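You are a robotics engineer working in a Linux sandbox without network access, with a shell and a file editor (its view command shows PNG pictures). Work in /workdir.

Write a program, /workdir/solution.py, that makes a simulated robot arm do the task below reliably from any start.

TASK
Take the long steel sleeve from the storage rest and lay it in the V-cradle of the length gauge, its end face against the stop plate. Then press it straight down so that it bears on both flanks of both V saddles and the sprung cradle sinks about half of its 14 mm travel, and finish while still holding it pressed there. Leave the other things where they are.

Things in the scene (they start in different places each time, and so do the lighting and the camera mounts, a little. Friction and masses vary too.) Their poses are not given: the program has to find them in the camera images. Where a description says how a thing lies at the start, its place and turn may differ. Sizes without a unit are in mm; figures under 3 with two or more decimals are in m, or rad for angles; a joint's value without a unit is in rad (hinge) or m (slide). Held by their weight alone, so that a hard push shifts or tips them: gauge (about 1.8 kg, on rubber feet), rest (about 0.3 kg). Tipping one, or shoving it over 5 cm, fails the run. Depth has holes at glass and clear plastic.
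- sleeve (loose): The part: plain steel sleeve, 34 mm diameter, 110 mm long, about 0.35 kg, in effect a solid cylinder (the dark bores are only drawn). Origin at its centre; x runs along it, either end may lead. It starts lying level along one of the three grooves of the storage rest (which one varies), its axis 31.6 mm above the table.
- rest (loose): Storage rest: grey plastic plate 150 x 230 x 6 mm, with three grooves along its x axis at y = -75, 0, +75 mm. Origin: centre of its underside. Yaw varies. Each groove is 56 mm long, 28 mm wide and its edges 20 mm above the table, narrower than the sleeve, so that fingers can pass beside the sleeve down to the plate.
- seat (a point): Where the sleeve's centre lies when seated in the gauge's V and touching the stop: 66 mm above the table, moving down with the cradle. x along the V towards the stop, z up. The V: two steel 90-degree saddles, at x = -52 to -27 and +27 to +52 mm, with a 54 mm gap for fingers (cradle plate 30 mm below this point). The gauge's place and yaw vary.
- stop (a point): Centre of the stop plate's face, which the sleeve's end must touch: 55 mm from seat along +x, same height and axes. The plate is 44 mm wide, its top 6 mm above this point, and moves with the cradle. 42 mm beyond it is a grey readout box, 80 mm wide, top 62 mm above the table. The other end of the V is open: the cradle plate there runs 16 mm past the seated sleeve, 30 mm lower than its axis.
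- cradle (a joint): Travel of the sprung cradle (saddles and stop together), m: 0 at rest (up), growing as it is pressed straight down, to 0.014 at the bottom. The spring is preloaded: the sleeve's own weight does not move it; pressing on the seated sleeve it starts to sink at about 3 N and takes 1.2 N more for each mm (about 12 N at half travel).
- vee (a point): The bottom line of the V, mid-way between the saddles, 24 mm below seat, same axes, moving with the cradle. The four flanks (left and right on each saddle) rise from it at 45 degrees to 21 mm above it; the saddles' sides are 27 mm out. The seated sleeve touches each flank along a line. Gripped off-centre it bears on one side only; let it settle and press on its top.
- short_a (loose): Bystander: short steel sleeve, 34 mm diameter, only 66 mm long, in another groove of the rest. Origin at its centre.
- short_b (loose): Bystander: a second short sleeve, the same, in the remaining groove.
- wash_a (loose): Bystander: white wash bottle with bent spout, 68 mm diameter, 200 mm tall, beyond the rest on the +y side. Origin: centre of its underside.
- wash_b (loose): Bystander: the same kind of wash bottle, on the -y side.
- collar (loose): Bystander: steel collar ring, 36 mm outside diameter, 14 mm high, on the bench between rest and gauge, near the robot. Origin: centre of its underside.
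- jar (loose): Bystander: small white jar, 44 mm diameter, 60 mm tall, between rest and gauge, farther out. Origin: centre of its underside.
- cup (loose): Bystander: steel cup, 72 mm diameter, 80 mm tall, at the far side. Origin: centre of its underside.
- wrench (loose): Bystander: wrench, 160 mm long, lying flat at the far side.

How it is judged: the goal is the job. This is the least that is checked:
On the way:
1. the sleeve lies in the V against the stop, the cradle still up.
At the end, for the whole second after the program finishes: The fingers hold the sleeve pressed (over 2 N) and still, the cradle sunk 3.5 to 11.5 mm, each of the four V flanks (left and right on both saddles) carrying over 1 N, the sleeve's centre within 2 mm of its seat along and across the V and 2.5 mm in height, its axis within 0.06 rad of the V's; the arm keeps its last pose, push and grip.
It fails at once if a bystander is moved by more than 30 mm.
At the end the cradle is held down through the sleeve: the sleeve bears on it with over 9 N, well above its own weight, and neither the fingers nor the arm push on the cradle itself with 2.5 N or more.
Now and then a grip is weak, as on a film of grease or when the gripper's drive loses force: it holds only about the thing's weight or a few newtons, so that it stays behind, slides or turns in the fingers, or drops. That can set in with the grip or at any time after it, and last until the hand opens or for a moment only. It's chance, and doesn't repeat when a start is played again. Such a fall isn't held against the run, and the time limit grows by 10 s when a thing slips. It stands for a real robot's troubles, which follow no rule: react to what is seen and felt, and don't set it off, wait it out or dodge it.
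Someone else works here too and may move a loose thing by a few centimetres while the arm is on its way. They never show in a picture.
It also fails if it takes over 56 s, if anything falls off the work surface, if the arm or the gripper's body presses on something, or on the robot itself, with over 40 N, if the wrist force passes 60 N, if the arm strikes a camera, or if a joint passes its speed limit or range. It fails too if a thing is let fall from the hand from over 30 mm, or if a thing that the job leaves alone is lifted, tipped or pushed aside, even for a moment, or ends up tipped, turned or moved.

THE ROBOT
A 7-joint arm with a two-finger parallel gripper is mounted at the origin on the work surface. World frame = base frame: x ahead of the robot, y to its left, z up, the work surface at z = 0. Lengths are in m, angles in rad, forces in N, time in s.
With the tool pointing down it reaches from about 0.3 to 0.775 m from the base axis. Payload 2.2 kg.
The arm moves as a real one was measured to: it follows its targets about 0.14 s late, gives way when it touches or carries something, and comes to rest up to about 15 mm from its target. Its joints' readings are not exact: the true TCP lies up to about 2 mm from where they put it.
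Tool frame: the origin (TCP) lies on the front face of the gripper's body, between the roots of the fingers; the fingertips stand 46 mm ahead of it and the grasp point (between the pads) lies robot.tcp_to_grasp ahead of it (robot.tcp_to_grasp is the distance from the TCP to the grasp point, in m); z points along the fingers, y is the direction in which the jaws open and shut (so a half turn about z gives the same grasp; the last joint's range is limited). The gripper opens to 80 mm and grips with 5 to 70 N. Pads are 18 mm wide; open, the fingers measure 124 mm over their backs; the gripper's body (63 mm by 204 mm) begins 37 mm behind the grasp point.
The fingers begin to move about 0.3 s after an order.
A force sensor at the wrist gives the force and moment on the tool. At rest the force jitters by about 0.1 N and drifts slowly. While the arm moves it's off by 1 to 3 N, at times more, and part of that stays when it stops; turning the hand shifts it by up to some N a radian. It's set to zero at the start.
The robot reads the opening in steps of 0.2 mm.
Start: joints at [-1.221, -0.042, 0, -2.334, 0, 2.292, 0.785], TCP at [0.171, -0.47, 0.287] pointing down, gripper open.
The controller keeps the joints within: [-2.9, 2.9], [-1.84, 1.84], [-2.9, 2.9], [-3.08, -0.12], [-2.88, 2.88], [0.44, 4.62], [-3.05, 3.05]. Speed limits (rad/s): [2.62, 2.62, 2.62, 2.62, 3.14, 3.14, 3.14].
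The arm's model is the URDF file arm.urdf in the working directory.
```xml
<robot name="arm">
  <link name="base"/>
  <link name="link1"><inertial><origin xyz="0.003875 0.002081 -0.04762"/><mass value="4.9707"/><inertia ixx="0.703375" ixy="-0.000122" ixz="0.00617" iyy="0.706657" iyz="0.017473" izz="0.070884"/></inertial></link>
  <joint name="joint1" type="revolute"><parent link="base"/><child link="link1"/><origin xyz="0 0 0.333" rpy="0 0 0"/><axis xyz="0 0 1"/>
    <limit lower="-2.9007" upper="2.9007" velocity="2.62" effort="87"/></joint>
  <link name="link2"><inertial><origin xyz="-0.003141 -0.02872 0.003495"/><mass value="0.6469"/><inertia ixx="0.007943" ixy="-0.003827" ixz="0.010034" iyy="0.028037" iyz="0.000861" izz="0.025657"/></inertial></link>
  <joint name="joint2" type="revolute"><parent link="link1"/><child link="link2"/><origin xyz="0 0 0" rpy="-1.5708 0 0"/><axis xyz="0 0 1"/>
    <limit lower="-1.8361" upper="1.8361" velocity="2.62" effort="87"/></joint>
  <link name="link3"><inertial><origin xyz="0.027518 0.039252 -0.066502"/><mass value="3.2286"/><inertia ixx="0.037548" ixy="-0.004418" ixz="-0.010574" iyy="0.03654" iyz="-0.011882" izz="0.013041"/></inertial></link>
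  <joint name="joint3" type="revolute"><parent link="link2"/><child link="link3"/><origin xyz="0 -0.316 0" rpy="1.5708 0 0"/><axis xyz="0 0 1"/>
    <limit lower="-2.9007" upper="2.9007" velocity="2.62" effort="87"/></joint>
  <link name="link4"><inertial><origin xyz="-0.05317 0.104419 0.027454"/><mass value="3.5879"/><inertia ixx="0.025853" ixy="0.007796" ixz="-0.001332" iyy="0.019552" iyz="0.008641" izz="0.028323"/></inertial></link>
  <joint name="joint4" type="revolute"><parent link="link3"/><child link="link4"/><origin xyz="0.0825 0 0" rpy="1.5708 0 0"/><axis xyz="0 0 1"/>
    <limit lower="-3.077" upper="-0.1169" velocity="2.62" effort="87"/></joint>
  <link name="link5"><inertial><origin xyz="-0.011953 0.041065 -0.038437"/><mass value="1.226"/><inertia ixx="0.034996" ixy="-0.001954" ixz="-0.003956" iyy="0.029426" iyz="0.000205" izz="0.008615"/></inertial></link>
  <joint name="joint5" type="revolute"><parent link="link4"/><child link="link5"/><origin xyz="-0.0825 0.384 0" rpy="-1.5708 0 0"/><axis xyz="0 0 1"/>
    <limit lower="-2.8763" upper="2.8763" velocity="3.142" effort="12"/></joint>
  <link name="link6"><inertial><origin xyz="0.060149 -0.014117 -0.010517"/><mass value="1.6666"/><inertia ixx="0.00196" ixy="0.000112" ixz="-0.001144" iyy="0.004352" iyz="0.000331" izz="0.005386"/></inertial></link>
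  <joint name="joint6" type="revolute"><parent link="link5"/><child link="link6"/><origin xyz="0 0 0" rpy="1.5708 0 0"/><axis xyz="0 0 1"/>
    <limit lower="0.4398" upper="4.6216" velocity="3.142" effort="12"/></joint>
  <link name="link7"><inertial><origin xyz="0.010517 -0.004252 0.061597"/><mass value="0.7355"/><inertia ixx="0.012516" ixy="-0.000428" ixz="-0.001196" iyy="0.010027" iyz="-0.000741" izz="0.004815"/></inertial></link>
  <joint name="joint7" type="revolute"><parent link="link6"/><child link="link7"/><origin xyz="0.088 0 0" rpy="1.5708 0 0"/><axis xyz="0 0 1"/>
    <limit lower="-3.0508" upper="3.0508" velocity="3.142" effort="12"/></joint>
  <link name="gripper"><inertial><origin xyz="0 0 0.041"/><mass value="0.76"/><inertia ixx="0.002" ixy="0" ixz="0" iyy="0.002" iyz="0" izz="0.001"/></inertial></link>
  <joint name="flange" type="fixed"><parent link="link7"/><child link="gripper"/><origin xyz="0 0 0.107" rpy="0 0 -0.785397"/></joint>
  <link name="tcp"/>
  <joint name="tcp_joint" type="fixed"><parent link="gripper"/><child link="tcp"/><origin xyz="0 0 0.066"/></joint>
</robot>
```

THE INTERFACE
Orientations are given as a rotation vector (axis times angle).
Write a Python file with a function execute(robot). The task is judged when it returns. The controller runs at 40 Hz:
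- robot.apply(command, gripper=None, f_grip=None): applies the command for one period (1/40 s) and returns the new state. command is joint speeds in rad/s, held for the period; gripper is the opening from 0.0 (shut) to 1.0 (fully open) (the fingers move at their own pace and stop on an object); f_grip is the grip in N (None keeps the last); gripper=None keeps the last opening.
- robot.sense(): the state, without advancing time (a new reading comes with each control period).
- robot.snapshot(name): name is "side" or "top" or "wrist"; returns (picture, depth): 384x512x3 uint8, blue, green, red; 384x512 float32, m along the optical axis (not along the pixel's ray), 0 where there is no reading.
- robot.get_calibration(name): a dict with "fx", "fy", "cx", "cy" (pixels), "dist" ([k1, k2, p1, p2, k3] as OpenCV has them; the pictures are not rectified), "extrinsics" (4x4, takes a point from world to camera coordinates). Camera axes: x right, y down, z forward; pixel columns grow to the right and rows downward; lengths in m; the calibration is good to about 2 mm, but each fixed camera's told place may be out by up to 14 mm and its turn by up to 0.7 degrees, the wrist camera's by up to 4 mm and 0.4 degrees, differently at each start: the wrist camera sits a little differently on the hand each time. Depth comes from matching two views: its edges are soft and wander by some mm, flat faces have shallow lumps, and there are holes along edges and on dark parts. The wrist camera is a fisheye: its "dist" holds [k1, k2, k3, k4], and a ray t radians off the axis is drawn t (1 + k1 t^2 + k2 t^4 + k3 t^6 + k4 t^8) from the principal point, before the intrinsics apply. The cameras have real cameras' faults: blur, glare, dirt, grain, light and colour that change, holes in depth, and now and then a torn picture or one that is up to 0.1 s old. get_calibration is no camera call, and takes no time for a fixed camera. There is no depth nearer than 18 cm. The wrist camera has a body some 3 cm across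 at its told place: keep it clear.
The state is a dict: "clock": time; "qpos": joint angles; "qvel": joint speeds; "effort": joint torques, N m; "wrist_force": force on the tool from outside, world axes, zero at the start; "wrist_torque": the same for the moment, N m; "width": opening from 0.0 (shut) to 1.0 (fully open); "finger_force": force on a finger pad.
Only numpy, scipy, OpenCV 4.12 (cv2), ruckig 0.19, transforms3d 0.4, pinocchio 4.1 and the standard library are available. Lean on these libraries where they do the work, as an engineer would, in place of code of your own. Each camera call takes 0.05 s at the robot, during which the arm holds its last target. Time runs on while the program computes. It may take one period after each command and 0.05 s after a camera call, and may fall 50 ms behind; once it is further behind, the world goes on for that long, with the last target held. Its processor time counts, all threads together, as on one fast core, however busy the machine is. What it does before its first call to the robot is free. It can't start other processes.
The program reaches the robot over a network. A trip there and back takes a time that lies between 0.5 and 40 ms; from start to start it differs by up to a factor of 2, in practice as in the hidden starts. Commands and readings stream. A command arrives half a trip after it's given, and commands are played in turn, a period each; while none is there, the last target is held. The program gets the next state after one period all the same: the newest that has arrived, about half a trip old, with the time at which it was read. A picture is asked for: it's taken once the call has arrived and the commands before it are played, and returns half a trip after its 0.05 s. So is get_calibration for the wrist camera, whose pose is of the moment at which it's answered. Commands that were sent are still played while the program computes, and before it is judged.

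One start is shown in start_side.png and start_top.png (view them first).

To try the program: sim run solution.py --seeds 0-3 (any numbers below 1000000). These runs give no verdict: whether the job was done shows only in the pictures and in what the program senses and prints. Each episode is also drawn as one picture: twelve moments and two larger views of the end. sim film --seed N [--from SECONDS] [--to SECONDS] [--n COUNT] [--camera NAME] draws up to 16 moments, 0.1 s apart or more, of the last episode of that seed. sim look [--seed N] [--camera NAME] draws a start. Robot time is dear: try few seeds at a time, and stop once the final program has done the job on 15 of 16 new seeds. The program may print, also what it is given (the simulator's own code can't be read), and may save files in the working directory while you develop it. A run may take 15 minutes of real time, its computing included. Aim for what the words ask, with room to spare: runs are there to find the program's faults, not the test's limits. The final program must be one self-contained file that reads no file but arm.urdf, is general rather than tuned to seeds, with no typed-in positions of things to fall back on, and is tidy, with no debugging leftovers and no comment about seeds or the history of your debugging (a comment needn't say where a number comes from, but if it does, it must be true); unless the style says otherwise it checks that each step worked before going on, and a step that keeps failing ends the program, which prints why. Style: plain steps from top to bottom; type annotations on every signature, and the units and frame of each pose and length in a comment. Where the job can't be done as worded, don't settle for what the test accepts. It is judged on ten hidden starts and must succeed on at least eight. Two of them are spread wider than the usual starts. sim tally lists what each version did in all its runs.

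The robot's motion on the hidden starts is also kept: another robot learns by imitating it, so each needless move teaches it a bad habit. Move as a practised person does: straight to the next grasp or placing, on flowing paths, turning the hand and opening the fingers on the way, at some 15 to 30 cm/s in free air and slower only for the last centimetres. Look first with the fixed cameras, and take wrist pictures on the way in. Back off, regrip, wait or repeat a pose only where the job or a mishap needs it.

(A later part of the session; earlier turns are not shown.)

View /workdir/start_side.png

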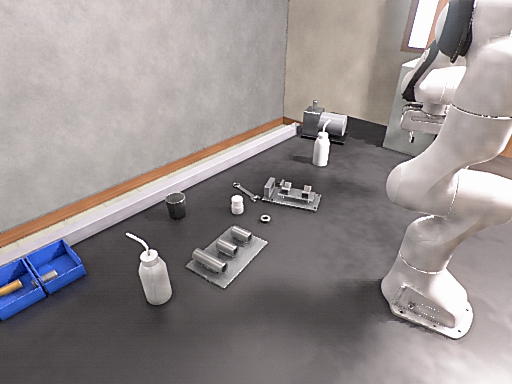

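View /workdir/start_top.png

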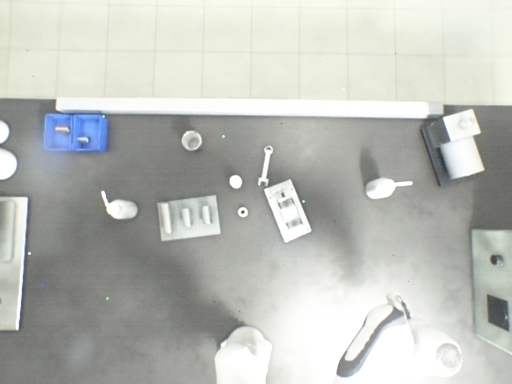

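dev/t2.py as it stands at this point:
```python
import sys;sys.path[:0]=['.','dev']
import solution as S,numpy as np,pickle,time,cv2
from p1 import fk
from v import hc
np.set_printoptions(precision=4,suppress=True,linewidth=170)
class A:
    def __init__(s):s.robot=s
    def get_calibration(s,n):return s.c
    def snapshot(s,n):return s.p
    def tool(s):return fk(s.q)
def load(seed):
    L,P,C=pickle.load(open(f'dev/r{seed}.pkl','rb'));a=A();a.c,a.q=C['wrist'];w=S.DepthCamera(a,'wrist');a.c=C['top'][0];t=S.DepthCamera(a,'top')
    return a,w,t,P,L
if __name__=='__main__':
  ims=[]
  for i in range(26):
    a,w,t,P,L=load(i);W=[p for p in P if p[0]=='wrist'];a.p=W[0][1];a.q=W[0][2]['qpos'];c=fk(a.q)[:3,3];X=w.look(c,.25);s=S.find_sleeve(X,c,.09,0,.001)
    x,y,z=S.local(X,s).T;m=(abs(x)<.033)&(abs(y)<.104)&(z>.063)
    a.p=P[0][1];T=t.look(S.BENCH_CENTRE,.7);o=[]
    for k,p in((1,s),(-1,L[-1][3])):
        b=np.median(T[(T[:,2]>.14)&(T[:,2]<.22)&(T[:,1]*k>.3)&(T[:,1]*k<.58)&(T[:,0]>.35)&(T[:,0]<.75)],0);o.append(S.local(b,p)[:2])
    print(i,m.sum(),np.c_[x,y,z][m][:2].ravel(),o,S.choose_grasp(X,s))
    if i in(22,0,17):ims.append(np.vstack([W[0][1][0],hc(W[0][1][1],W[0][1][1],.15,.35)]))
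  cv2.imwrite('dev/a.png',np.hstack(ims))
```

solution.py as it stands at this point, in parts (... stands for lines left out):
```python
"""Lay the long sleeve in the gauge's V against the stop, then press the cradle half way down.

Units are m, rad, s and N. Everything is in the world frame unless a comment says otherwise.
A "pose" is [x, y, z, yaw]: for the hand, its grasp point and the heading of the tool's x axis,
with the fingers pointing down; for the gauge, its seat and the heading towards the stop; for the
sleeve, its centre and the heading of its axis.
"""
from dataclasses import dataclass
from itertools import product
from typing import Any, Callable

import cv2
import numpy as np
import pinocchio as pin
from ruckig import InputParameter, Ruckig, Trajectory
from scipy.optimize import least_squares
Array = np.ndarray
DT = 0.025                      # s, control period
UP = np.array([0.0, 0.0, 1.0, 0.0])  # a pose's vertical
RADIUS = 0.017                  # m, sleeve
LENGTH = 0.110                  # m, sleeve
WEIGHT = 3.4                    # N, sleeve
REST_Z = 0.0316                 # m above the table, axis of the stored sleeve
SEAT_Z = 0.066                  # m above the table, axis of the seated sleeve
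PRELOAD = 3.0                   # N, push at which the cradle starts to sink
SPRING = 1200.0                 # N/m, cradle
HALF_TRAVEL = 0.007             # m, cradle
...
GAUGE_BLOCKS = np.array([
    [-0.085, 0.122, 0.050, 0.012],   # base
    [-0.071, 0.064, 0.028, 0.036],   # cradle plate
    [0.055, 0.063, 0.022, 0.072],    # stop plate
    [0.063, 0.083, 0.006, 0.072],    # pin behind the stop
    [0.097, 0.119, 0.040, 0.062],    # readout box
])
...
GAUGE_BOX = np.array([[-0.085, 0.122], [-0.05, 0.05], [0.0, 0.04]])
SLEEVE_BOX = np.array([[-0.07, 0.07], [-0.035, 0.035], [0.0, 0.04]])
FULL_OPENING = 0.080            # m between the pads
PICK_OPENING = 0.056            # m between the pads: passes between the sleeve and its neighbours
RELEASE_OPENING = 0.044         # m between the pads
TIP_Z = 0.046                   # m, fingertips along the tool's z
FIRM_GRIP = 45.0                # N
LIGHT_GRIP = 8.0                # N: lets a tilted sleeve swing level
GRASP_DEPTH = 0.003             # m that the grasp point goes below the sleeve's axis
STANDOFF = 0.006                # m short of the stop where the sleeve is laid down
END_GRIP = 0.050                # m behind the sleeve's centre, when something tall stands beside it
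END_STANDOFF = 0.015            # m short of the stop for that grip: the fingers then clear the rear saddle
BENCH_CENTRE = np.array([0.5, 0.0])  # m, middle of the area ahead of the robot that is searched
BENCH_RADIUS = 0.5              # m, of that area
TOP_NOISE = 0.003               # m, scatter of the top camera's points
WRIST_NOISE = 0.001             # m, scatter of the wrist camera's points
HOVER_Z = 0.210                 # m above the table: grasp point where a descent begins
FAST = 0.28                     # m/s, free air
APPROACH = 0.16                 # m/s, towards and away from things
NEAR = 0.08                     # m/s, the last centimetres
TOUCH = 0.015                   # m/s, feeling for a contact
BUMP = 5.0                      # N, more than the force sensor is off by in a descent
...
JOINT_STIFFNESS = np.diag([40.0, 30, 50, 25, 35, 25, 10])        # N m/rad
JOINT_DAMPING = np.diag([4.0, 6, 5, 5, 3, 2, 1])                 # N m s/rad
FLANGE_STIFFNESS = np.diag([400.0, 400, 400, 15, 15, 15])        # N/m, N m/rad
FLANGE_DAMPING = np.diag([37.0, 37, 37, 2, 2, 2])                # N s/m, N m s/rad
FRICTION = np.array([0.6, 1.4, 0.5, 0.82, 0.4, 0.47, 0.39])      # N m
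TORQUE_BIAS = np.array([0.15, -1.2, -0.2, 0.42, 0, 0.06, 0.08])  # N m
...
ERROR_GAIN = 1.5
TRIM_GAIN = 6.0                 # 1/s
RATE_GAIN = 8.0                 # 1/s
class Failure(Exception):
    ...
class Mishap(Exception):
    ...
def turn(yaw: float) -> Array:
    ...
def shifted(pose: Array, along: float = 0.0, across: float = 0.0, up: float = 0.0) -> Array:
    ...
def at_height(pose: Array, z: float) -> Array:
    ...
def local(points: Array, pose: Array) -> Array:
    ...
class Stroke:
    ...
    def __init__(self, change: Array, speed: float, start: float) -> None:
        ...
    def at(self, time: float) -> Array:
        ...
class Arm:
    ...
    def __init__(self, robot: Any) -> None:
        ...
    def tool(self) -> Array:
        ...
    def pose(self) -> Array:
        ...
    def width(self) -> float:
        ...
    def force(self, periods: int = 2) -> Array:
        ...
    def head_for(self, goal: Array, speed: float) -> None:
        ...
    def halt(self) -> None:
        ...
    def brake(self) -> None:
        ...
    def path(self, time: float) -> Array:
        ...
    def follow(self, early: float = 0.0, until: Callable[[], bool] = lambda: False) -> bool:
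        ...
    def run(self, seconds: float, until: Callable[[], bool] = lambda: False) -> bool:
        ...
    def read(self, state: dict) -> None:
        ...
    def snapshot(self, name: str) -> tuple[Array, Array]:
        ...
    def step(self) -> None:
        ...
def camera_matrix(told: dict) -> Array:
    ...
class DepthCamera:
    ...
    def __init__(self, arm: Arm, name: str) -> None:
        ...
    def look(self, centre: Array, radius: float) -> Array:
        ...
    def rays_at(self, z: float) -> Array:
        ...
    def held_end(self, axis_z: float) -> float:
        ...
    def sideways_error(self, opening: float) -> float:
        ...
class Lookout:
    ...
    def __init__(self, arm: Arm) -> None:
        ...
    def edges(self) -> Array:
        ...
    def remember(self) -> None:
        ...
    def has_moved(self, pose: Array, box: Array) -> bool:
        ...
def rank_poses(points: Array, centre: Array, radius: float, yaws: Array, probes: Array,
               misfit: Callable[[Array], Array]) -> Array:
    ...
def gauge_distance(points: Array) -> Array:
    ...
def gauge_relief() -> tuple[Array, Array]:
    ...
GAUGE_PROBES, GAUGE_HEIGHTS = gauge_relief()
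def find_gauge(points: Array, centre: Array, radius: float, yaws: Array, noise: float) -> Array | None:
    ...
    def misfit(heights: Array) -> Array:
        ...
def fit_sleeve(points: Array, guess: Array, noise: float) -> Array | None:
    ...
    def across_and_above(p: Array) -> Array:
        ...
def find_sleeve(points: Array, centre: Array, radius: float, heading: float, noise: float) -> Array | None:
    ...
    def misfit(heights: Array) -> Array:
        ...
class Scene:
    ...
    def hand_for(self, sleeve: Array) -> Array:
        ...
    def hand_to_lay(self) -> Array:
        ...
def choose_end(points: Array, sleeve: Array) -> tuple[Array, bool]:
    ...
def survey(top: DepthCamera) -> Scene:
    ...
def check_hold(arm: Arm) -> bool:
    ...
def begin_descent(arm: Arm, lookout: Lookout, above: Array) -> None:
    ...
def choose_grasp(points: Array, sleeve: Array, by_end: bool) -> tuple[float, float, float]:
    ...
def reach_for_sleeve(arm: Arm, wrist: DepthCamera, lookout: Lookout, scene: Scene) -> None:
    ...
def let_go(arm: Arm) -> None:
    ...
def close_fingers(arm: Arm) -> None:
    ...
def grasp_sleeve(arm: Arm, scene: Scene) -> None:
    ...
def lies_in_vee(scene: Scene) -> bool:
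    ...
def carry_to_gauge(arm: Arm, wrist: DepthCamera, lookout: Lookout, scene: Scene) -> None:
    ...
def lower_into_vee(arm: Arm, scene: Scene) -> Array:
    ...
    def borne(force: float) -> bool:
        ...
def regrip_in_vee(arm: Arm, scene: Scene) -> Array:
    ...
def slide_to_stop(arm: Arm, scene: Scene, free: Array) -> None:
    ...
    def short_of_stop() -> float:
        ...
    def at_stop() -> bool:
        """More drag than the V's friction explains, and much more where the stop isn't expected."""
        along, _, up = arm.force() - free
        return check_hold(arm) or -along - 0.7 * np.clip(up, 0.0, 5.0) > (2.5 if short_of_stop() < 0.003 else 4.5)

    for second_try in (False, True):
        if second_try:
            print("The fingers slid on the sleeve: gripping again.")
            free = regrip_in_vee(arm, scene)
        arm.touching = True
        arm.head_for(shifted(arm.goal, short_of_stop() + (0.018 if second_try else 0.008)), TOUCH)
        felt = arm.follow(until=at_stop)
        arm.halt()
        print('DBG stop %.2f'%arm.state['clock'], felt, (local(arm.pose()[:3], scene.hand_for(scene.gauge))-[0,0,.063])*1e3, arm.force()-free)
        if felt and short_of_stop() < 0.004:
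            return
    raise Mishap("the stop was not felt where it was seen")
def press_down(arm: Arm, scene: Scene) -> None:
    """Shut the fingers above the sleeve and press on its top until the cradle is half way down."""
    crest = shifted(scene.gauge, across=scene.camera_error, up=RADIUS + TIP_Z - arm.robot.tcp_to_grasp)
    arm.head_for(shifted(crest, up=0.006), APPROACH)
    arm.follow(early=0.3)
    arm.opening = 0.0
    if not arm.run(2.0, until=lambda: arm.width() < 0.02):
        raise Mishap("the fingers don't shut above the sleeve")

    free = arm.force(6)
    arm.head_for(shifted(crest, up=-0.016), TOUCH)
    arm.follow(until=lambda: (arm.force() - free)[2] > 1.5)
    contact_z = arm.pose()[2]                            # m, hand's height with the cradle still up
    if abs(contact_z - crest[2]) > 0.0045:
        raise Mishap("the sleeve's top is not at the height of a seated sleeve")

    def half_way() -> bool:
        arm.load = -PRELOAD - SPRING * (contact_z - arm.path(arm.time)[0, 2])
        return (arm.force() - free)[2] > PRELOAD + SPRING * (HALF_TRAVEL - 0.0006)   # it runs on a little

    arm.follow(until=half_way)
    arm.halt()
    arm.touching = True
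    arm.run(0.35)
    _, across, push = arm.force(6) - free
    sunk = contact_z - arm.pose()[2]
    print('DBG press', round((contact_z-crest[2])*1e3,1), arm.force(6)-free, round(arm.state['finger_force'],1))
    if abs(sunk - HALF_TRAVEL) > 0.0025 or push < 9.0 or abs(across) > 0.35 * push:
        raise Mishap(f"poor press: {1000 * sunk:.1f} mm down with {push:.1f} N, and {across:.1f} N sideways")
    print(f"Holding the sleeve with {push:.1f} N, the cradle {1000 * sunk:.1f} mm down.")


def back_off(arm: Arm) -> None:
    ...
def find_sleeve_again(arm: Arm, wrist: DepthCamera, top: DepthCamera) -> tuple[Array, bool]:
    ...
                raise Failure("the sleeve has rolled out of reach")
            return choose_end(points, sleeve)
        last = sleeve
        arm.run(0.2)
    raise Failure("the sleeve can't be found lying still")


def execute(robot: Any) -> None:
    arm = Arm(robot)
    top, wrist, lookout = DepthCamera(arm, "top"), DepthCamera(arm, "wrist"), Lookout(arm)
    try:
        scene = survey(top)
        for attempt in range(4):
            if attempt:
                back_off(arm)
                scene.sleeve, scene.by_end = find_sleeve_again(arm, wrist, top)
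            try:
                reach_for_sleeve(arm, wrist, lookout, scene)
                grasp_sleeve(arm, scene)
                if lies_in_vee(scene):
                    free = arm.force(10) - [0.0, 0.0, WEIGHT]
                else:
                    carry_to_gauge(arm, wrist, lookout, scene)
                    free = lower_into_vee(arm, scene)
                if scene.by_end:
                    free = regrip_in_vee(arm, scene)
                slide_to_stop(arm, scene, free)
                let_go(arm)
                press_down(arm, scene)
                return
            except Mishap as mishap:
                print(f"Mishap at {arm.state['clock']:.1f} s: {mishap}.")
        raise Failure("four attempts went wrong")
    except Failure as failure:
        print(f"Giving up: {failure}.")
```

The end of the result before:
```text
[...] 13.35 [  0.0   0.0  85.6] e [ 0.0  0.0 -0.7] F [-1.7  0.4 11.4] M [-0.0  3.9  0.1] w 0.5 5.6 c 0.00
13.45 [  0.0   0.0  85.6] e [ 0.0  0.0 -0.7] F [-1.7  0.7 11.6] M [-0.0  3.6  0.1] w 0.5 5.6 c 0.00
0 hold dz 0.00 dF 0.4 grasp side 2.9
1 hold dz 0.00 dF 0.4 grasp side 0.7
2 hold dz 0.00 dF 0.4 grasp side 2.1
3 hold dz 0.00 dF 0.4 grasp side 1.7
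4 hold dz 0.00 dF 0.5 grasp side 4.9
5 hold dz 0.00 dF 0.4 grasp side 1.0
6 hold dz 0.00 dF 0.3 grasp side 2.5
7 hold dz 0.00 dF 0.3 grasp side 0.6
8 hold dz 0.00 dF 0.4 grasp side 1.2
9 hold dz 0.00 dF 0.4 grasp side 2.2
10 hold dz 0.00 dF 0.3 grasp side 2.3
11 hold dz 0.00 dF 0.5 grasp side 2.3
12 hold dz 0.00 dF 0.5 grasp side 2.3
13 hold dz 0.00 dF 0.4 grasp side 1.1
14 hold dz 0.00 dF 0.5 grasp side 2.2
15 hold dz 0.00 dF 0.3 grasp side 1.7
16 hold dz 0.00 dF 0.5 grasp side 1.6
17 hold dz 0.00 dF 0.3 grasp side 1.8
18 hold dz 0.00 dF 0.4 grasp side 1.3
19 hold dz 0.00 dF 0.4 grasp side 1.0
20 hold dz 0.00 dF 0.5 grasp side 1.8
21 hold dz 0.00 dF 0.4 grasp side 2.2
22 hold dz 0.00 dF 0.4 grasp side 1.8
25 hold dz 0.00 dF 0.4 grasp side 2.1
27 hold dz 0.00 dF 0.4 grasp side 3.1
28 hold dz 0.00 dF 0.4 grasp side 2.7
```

```bash
cd /workdir; cp solution.py dev/solution_dbg.py; sed -i "/print('DBG/d" solution.py
python3 - <<'E'
s=open('solution.py').read()
def r(a,b):
    global s
    assert s.count(a)==1,a
    s=s.replace(a,b)
r('''        if felt and short_of_stop() < 0.004:
''','''        if felt and short_of_stop() < 0.004:
            print(f"Felt the stop {-1000 * short_of_stop():+.1f} mm from where it was seen.")
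''')
r('''print(f"Holding the sleeve with {push:.1f} N, the cradle {1000 * sunk:.1f} mm down.")''','''print(f"Holding the sleeve with {push:.1f} N ({across:+.1f} N sideways), the cradle {1000 * sunk:.1f} mm down.")''')
r('''def execute(robot: Any) -> None:
''','''def execute(robot: Any) -> None:
    """Do the job. After a mishap, find the sleeve again and start over from the grasp."""
''')
r('''            except Mishap as mishap:''','''            except Mishap as mishap:''')
r('''sleeve, its centre and the heading of its axis.''','''sleeve, its centre and the heading of its axis. A thing's "local frame" lies on the table under its
pose: x along the heading, y to the left, z up.''')
open('solution.py','w').write(s)
E
cat > dev/t6.py <<'E'
from t2 import *
import pinocchio as pin
for i in (0,4,6,10,12,21,28):
    a,w,t,P,L=load(i);C=pickle.load(open(f'dev/r{i}.pkl','rb'))[2]['side'][0];W=[p for p in P if p[0]=='wrist'];a.p=W[0][1];a.q=W[0][2]['qpos'];c=fk(a.q)[:3,3];X=w.look(c,.25);s=S.find_sleeve(X,c,.09,0,.001);Y=S.local(X,s)
    I=[cv2.cvtColor(p[1][0],6).astype('f4') for p in P if p[0]=='side'];I=[x-cv2.GaussianBlur(x,(0,0),3) for x in I];o=[]
    for y in(-.15,-.075,.075,.15):
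        m=(abs(Y[:,1]-y)<.02)&(abs(Y[:,0])<.06)&(Y[:,2]>.035)&(Y[:,2]<.05)
        if m.sum()<100:continue
        E=C['extrinsics'];u,v=cv2.projectPoints(X[m].mean(0)[None]-[0,0,.015],pin.log3(E[:3,:3]),E[:3,3].copy(),S.camera_matrix(C),C['dist'])[0].ravel().astype(int)
        o.append(cv2.findTransformECC(I[0][v-12:v+12,u-14:u+14],I[-1][v-12:v+12,u-14:u+14],np.eye(2,3,dtype='f4'),0)[1][:,2].round(2))
    print(i,o)
E
python3 dev/t6.py; awk 'length>120' solution.py; wc -l solution.py; sed -n '1,85p;/- the job/,$p' solution.py
```

```text
0 [array([ 0.04, -0.04], dtype=float32), array([ 0.05, -0.04], dtype=float32)]
4 [array([ 0.32, -0.18], dtype=float32), array([ 0.17, -0.07], dtype=float32)]
6 [array([0.03, 0.01], dtype=float32), array([-0.02,  0.03], dtype=float32)]
10 [array([0.08, 0.02], dtype=float32), array([ 0.17, -0.25], dtype=float32)]
12 [array([ 0.12, -0.02], dtype=float32), array([ 0.04, -0.01], dtype=float32)]
21 [array([-0.08,  0.03], dtype=float32), array([-0.1 ,  0.02], dtype=float32)]
28 [array([ 0.05, -0.09], dtype=float32), array([0.04, 0.05], dtype=float32)]
820 solution.py
"""Lay the long sleeve in the gauge's V against the stop, then press the cradle half way down.

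Units are m, rad, s and N. Everything is in the world frame unless a comment says otherwise.
A "pose" is [x, y, z, yaw]: for the hand, its grasp point and the heading of the tool's x axis,
with the fingers pointing down; for the gauge, its seat and the heading towards the stop; for the
sleeve, its centre and the heading of its axis. A thing's "local frame" lies on the table under its
pose: x along the heading, y to the left, z up.
"""
from dataclasses import dataclass
from itertools import product
from typing import Any, Callable

import cv2
import numpy as np
import pinocchio as pin
from ruckig import InputParameter, Ruckig, Trajectory
from scipy.optimize import least_squares

Array = np.ndarray

DT = 0.025                      # s, control period
UP = np.array([0.0, 0.0, 1.0, 0.0])  # a pose's vertical

RADIUS = 0.017                  # m, sleeve
LENGTH = 0.110                  # m, sleeve
WEIGHT = 3.4                    # N, sleeve
REST_Z = 0.0316                 # m above the table, axis of the stored sleeve
SEAT_Z = 0.066                  # m above the table, axis of the seated sleeve
PRELOAD = 3.0                   # N, push at which the cradle starts to sink
SPRING = 1200.0                 # N/m, cradle
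HALF_TRAVEL = 0.007             # m, cradle

# The gauge without its saddles, as blocks standing on the table: x from, x to, half width, top.
# In m; x along the V from the seat, top above the table.
GAUGE_BLOCKS = np.array([
    [-0.085, 0.122, 0.050, 0.012],   # base
    [-0.071, 0.064, 0.028, 0.036],   # cradle plate
    [0.055, 0.063, 0.022, 0.072],    # stop plate
    [0.063, 0.083, 0.006, 0.072],    # pin behind the stop
    [0.097, 0.119, 0.040, 0.062],    # readout box
])

# Boxes round the things: x, y and z range in m, in each thing's local frame.
GAUGE_BOX = np.array([[-0.085, 0.122], [-0.05, 0.05], [0.0, 0.04]])
SLEEVE_BOX = np.array([[-0.07, 0.07], [-0.035, 0.035], [0.0, 0.04]])

FULL_OPENING = 0.080            # m between the pads
PICK_OPENING = 0.056            # m between the pads: passes between the sleeve and its neighbours
RELEASE_OPENING = 0.044         # m between the pads
TIP_Z = 0.046                   # m, fingertips along the tool's z
FIRM_GRIP = 45.0                # N
LIGHT_GRIP = 8.0                # N: lets a tilted sleeve swing level
GRASP_DEPTH = 0.003             # m that the grasp point goes below the sleeve's axis
STANDOFF = 0.006                # m short of the stop where the sleeve is laid down
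END_GRIP = 0.050                # m behind the sleeve's centre, when something tall stands beside it
END_STANDOFF = 0.015            # m short of the stop for that grip: the fingers then clear the rear saddle

BENCH_CENTRE = np.array([0.5, 0.0])  # m, middle of the area ahead of the robot that is searched
BENCH_RADIUS = 0.5              # m, of that area
TOP_NOISE = 0.003               # m, scatter of the top camera's points
WRIST_NOISE = 0.001             # m, scatter of the wrist camera's points

HOVER_Z = 0.210                 # m above the table: grasp point where a descent begins
FAST = 0.28                     # m/s, free air
APPROACH = 0.16                 # m/s, towards and away from things
NEAR = 0.08                     # m/s, the last centimetres
TOUCH = 0.015                   # m/s, feeling for a contact
BUMP = 5.0                      # N, more than the force sensor is off by in a descent

# The arm's own controller and friction, rounded from logged motion (joints 3 and 5 estimated).
JOINT_STIFFNESS = np.diag([40.0, 30, 50, 25, 35, 25, 10])        # N m/rad
JOINT_DAMPING = np.diag([4.0, 6, 5, 5, 3, 2, 1])                 # N m s/rad
FLANGE_STIFFNESS = np.diag([400.0, 400, 400, 15, 15, 15])        # N/m, N m/rad
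FLANGE_DAMPING = np.diag([37.0, 37, 37, 2, 2, 2])                # N s/m, N m s/rad
FRICTION = np.array([0.6, 1.4, 0.5, 0.82, 0.4, 0.47, 0.39])      # N m
TORQUE_BIAS = np.array([0.15, -1.2, -0.2, 0.42, 0, 0.06, 0.08])  # N m

# Feedback on the joint error, on top of the arm's own.
ERROR_GAIN = 1.5
TRIM_GAIN = 6.0                 # 1/s
RATE_GAIN = 8.0                 # 1/s


class Failure(Exception):
    """The job can't go on."""
# ---------------------------------------------------------------- the job

@dataclass
class Scene:
    """What is known so far."""
    sleeve: Array                  # pose where the sleeve was last seen
    by_end: bool                   # it must be taken by the end that is behind in that pose
    gauge: Array                   # pose where the gauge was last seen
    camera_error: float = 0.0      # m to the hand's left, to add to places seen by the wrist camera
    grip_behind: float = 0.0       # m that the grasp point is behind the held sleeve's centre
    grip_below: float = 0.0        # m that the grasp point is below the held sleeve's axis

    def hand_for(self, sleeve: Array) -> Array:
        """The hand pose that goes with this pose of the held sleeve."""
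        return shifted(sleeve, -self.grip_behind, self.camera_error, -self.grip_below)

    def hand_to_lay(self) -> Array:
        """The hand pose that lays the held sleeve in the V, a little short of the stop."""
        return self.hand_for(shifted(self.gauge, -END_STANDOFF if self.by_end else -STANDOFF))


def choose_end(points: Array, sleeve: Array) -> tuple[Array, bool]:
    """The sleeve's pose, and whether something tall leaves no room for the gripper's body over its middle.

    If so, the pose is turned to have the free end behind."""
    x, y, _ = local(points[points[:, 2] > sleeve[2] + 0.044], sleeve).T
    in_the_way = np.hypot(np.maximum(np.abs(x) - 0.0315, 0), np.maximum(np.abs(y) - 0.102, 0)) < 0.01
    if in_the_way.sum() < 5:
        return sleeve, False
    yaw = sleeve[3] + (np.pi if x[in_the_way].mean() < 0 else 0.0)
    middle = np.arctan2(sleeve[1], sleeve[0]) + np.pi / 4   # hand's yaw with the last joint at zero
    twist = (yaw - middle + np.pi) % (2 * np.pi) - np.pi
    if abs(twist) > 3.0:
        raise Failure("the hand can't turn far enough to take the sleeve by its free end")
    return np.append(sleeve[:3], middle + twist), True


def survey(top: DepthCamera) -> Scene:
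    """Find the sleeve and the gauge, to a centimetre or two, with the top camera."""
    for _ in range(8):
        points = top.look(BENCH_CENTRE, BENCH_RADIUS + 0.1)
        sleeve = find_sleeve(points, BENCH_CENTRE, BENCH_RADIUS, 0.0, TOP_NOISE)
        if sleeve is None or abs(sleeve[2] - REST_Z) > 0.01:
            continue
        gauge = find_gauge(points, BENCH_CENTRE, BENCH_RADIUS, np.radians(np.arange(-156, 204, 12)), TOP_NOISE)
        if gauge is not None:
            return Scene(*choose_end(points, sleeve), gauge)
    raise Failure("the top camera can't find both the sleeve and the gauge")


def check_hold(arm: Arm) -> bool:
    """Raise a Mishap if the fingers have shut on nothing. Fit for `until`, as it is never true."""
    if arm.width() < 0.026:
        raise Mishap("the sleeve has slipped out of the fingers")
    return False


def begin_descent(arm: Arm, lookout: Lookout, above: Array) -> None:
    """Travel to high over the hand pose `above` and curve down towards it, ready for a wrist picture.

    The hand then moves straight down, so a stale picture is wrong only in height, which the table mends."""
    arm.head_for(at_height(above, HOVER_Z + max(0.0, above[2] - 0.1)), FAST)
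    arm.follow(early=0.3, until=lambda: check_hold(arm))
    arm.head_for(above, APPROACH)
    arm.run(0.2, until=lambda: check_hold(arm))
    lookout.remember()
    arm.run(0.075)


def choose_grasp(points: Array, sleeve: Array, by_end: bool) -> tuple[float, float, float]:
    """The first grasp with room for the hand: m behind the sleeve's centre, m below its axis, opening in m."""
    x, y, z = (local(points[points[:, 2] > 0.004], sleeve) - [0.0, 0.0, sleeve[2]]).T
    y = np.abs(y)
    places = (END_GRIP,) if by_end else (0.0, -0.008, 0.008)
    options = list(product(places, (GRASP_DEPTH, -0.004), (PICK_OPENING, RELEASE_OPENING)))
    in_the_way = []
    for behind, below, opening in options:
        fingers = (np.abs(x + behind) < 0.011) & (y > opening / 2) & (y < opening / 2 + 0.013) & (z + below > -0.009)
        body = (np.abs(x + behind) < 0.033) & (y < 0.104) & (z + below > 0.035)
        in_the_way.append(max(10, np.count_nonzero(fingers | body)))   # a few are stray points
    if min(in_the_way) > 60:
        raise Failure("there is no room for the hand where the sleeve lies")
    return options[np.argmin(in_the_way)]


def reach_for_sleeve(arm: Arm, wrist: DepthCamera, lookout: Lookout, scene: Scene) -> None:
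    """Bring the open fingers to just above the sleeve, looking on the way in."""
    arm.opening = PICK_OPENING
    for _ in range(3):
        begin_descent(arm, lookout, shifted(scene.sleeve, -END_GRIP if scene.by_end else 0.0, up=0.035))
        points = wrist.look(scene.sleeve, 0.25)
        sleeve = find_sleeve(points, scene.sleeve, 0.09, scene.sleeve[3], WRIST_NOISE)
        if sleeve is None:
            arm.brake()
            continue
        scene.sleeve, scene.camera_error = sleeve, wrist.sideways_error(arm.width())
        scene.grip_behind, scene.grip_below, arm.opening = choose_grasp(points, sleeve, scene.by_end)
        arm.head_for(scene.hand_for(shifted(sleeve, up=0.038)), APPROACH)
        arm.follow(early=0.35)
        if not lookout.has_moved(sleeve, SLEEVE_BOX):
            return
        print("The sleeve was moved: looking again.")
    raise Mishap("the wrist camera can't find the sleeve at rest")


def let_go(arm: Arm) -> None:
    """Open the fingers a little, so that the sleeve settles under its own weight."""
    arm.opening = RELEASE_OPENING
    if not arm.run(2.0, until=lambda: arm.width() > 2 * RADIUS + 0.003):
        raise Failure("the fingers don't open")
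    arm.load, arm.touching = 0.0, False


def close_fingers(arm: Arm) -> None:
    """Grip, and check that the fingers have stopped on the sleeve and squeeze it."""
    for _ in range(3):
        arm.opening, arm.grip = 0.0, FIRM_GRIP
        arm.run(1.2, until=lambda: arm.width() < 2 * RADIUS + 0.002)
        arm.run(0.05)
        firm = arm.run(0.25, until=lambda: arm.state["finger_force"] > FIRM_GRIP / 2)
        if abs(arm.width() - 2 * RADIUS) > 0.004:
            raise Mishap(f"the fingers stopped {1000 * arm.width():.0f} mm apart, not on the sleeve")
        if firm:
            return
        print("The grip is weak: gripping again.")
        let_go(arm)
    raise Mishap("the grip stays weak")


def grasp_sleeve(arm: Arm, scene: Scene) -> None:
    """Lower the fingers round the sleeve and grip it. They are ordered early, as they start late."""
    free = arm.force(8)
    arm.head_for(scene.hand_for(scene.sleeve), NEAR)
    if arm.follow(early=0.3, until=lambda: (arm.force() - free)[2] > BUMP):
        arm.halt()
        raise Mishap("the hand met something on its way down to the sleeve")
    close_fingers(arm)


def lies_in_vee(scene: Scene) -> bool:
    """Was the sleeve last seen lying in the V?"""
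    along, across, height = local(scene.sleeve[:3], scene.gauge)
    return bool(abs(along) < 0.02 and abs(across) < 0.004 and abs(height - SEAT_Z) < 0.003)


def carry_to_gauge(arm: Arm, wrist: DepthCamera, lookout: Lookout, scene: Scene) -> None:
    """Lift the sleeve and bring it to just above the V, short of the stop, looking on the way in."""
    arm.load = WEIGHT
    arm.head_for(at_height(arm.goal, HOVER_Z), APPROACH)
    arm.run(1.0 if scene.by_end else 0.4, until=lambda: check_hold(arm))   # straight up until clear
    # Where the camera sees the gauge past the held sleeve: m along and across the V from the seat.
    viewpoint = (-0.04, 0.095) if scene.by_end else (-0.025, 0.0)
    clearance = 0.07 if scene.by_end else 0.033          # m above the seat; held by its end it may droop
    for _ in range(4):
        begin_descent(arm, lookout, shifted(scene.gauge, *viewpoint, up=clearance - GRASP_DEPTH))
        points = wrist.look(scene.gauge, 0.25)
        yaws = scene.gauge[3] + np.radians(np.arange(-30, 31, 6))
        gauge = find_gauge(points, scene.gauge, 0.08, yaws, WRIST_NOISE)
        if gauge is None:
            arm.brake()
            continue
        scene.gauge = gauge
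        if not scene.by_end:
            scene.grip_behind = wrist.held_end(arm.robot.tcp_to_grasp - scene.grip_below) - LENGTH / 2
        arm.head_for(shifted(scene.hand_to_lay(), up=clearance), APPROACH)
        arm.follow(early=0.35, until=lambda: check_hold(arm))
        if not lookout.has_moved(gauge, GAUGE_BOX):
            return
        print("The gauge was moved: looking again.")
    raise Failure("the wrist camera can't find the gauge at rest")


def lower_into_vee(arm: Arm, scene: Scene) -> Array:
    """Lower the sleeve until the V takes part of its weight. Returns the wrist force (N) just before."""
    laid = scene.hand_to_lay()
    free = arm.force(8)

    def borne(force: float) -> bool:
        return check_hold(arm) or (arm.force() - free)[2] > force

    arm.head_for(shifted(laid, up=0.007), NEAR)
    felt = arm.follow(early=0.1, until=lambda: borne(BUMP))
    if not felt:
        arm.head_for(shifted(laid, up=-0.006), TOUCH)
        felt = arm.run(0.2, until=lambda: borne(BUMP))
    if not felt:
        free = arm.force(4)
        felt = arm.follow(until=lambda: borne(1.5))
    arm.halt()
    if felt and arm.pose()[2] > laid[2] + 0.005:         # it has turned or sunk in the fingers
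        arm.grip = LIGHT_GRIP
        arm.run(0.3, until=lambda: check_hold(arm))
        arm.head_for(laid, TOUCH)
        arm.follow(until=lambda: borne(15.0))
        arm.halt()
        arm.grip = FIRM_GRIP
        if borne(WEIGHT):
            arm.head_for(shifted(arm.goal, up=0.012), TOUCH)
            arm.follow(until=lambda: not borne(WEIGHT))
            arm.halt()
    if not felt or arm.pose()[2] > laid[2] + 0.013:
        raise Mishap("the sleeve did not come down in the V")
    return free


def regrip_in_vee(arm: Arm, scene: Scene) -> Array:
    """Let go of the sleeve in the V and grip it between the saddles.

    Returns the wrist force (N) that there would be with the sleeve hanging free in the hand."""
    sleeve_x = min(local(arm.pose()[:3], scene.gauge)[0] + scene.grip_behind, 0.0)   # m along the V
    fingers_x = -0.01                                    # m along the V: leaves room to slide on
    scene.grip_behind, scene.grip_below = sleeve_x - fingers_x, GRASP_DEPTH
    grasp = scene.hand_for(shifted(scene.gauge, sleeve_x))
    let_go(arm)
    if scene.by_end:                                     # hop over the rear saddle
        arm.head_for(at_height(arm.goal, grasp[2] + 0.02), APPROACH)
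        arm.follow(early=0.25)
        arm.head_for(shifted(grasp, up=0.02), APPROACH)
        arm.follow(early=0.25)
        scene.by_end = False
    arm.head_for(grasp, NEAR)
    arm.follow(early=0.3)
    close_fingers(arm)
    return arm.force(10) - [0.0, 0.0, WEIGHT]


def slide_to_stop(arm: Arm, scene: Scene, free: Array) -> None:
    """Slide the sleeve along the V until the stop is felt. `free` is the wrist force (N) out of contact."""
    def short_of_stop() -> float:
        return -local(arm.pose()[:3], scene.hand_for(scene.gauge))[0]

    def at_stop() -> bool:
        """More drag than the V's friction explains, and much more where the stop isn't expected."""
        along, _, up = arm.force() - free
        return check_hold(arm) or -along - 0.7 * np.clip(up, 0.0, 5.0) > (2.5 if short_of_stop() < 0.003 else 4.5)

    for second_try in (False, True):
        if second_try:
            print("The fingers slid on the sleeve: gripping again.")
            free = regrip_in_vee(arm, scene)
        arm.touching = True
        arm.head_for(shifted(arm.goal, short_of_stop() + (0.018 if second_try else 0.008)), TOUCH)
        felt = arm.follow(until=at_stop)
        arm.halt()
        if felt and short_of_stop() < 0.004:
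            print(f"Felt the stop {-1000 * short_of_stop():+.1f} mm from where it was seen.")
            return
    raise Mishap("the stop was not felt where it was seen")


def press_down(arm: Arm, scene: Scene) -> None:
    """Shut the fingers above the sleeve and press on its top until the cradle is half way down."""
    crest = shifted(scene.gauge, across=scene.camera_error, up=RADIUS + TIP_Z - arm.robot.tcp_to_grasp)
    arm.head_for(shifted(crest, up=0.006), APPROACH)
    arm.follow(early=0.3)
    arm.opening = 0.0
    if not arm.run(2.0, until=lambda: arm.width() < 0.02):
        raise Mishap("the fingers don't shut above the sleeve")

    free = arm.force(6)
    arm.head_for(shifted(crest, up=-0.016), TOUCH)
    arm.follow(until=lambda: (arm.force() - free)[2] > 1.5)
    contact_z = arm.pose()[2]                            # m, hand's height with the cradle still up
    if abs(contact_z - crest[2]) > 0.0045:
        raise Mishap("the sleeve's top is not at the height of a seated sleeve")

    def half_way() -> bool:
        arm.load = -PRELOAD - SPRING * (contact_z - arm.path(arm.time)[0, 2])
        return (arm.force() - free)[2] > PRELOAD + SPRING * (HALF_TRAVEL - 0.0006)   # it runs on a little

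    arm.follow(until=half_way)
    arm.halt()
    arm.touching = True
    arm.run(0.35)
    _, across, push = arm.force(6) - free
    sunk = contact_z - arm.pose()[2]
    if abs(sunk - HALF_TRAVEL) > 0.0025 or push < 9.0 or abs(across) > 0.35 * push:
        raise Mishap(f"poor press: {1000 * sunk:.1f} mm down with {push:.1f} N, and {across:.1f} N sideways")
    print(f"Holding the sleeve with {push:.1f} N ({across:+.1f} N sideways), the cradle {1000 * sunk:.1f} mm down.")


def back_off(arm: Arm) -> None:
    """After a mishap, stop, open the fingers and rise to where the wrist camera sees."""
    arm.brake()
    if abs(arm.width() - 2 * RADIUS) < 0.004:
        let_go(arm)
    arm.load, arm.touching, arm.opening = 0.0, False, PICK_OPENING
    arm.head_for(at_height(arm.goal, HOVER_Z + 0.02), APPROACH)
    arm.follow()
    arm.run(1.5, until=lambda: arm.width() > PICK_OPENING - 0.002)


def find_sleeve_again(arm: Arm, wrist: DepthCamera, top: DepthCamera) -> tuple[Array, bool]:
    """Pose of the sleeve, wherever it has gone, once it lies still; and whether to take it by its end."""
    heading = np.arctan2(arm.goal[1], arm.goal[0])       # keeps the last joint well within its range
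    last = None
    for _ in range(25):
        points = wrist.look(arm.goal, 0.45)
        sleeve = find_sleeve(points, arm.goal, 0.3, heading, WRIST_NOISE)
        if sleeve is None:
            points = top.look(BENCH_CENTRE, 0.8)
            sleeve = find_sleeve(points, BENCH_CENTRE, 0.7, heading, TOP_NOISE)
        if sleeve is not None and last is not None and np.linalg.norm(sleeve[:3] - last[:3]) < 0.003:
            if not 0.27 < np.hypot(*sleeve[:2]) < 0.79:
                raise Failure("the sleeve has rolled out of reach")
            return choose_end(points, sleeve)
        last = sleeve
        arm.run(0.2)
    raise Failure("the sleeve can't be found lying still")


def execute(robot: Any) -> None:
    """Do the job. After a mishap, find the sleeve again and start over from the grasp."""
    arm = Arm(robot)
    top, wrist, lookout = DepthCamera(arm, "top"), DepthCamera(arm, "wrist"), Lookout(arm)
    try:
        scene = survey(top)
        for attempt in range(4):
            if attempt:
                back_off(arm)
                scene.sleeve, scene.by_end = find_sleeve_again(arm, wrist, top)
            try:
                reach_for_sleeve(arm, wrist, lookout, scene)
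                grasp_sleeve(arm, scene)
                if lies_in_vee(scene):
                    free = arm.force(10) - [0.0, 0.0, WEIGHT]
                else:
                    carry_to_gauge(arm, wrist, lookout, scene)
                    free = lower_into_vee(arm, scene)
                if scene.by_end:
                    free = regrip_in_vee(arm, scene)
                slide_to_stop(arm, scene, free)
                let_go(arm)
                press_down(arm, scene)
                return
            except Mishap as mishap:
                print(f"Mishap at {arm.state['clock']:.1f} s: {mishap}.")
        raise Failure("four attempts went wrong")
    except Failure as failure:
        print(f"Giving up: {failure}.")
```

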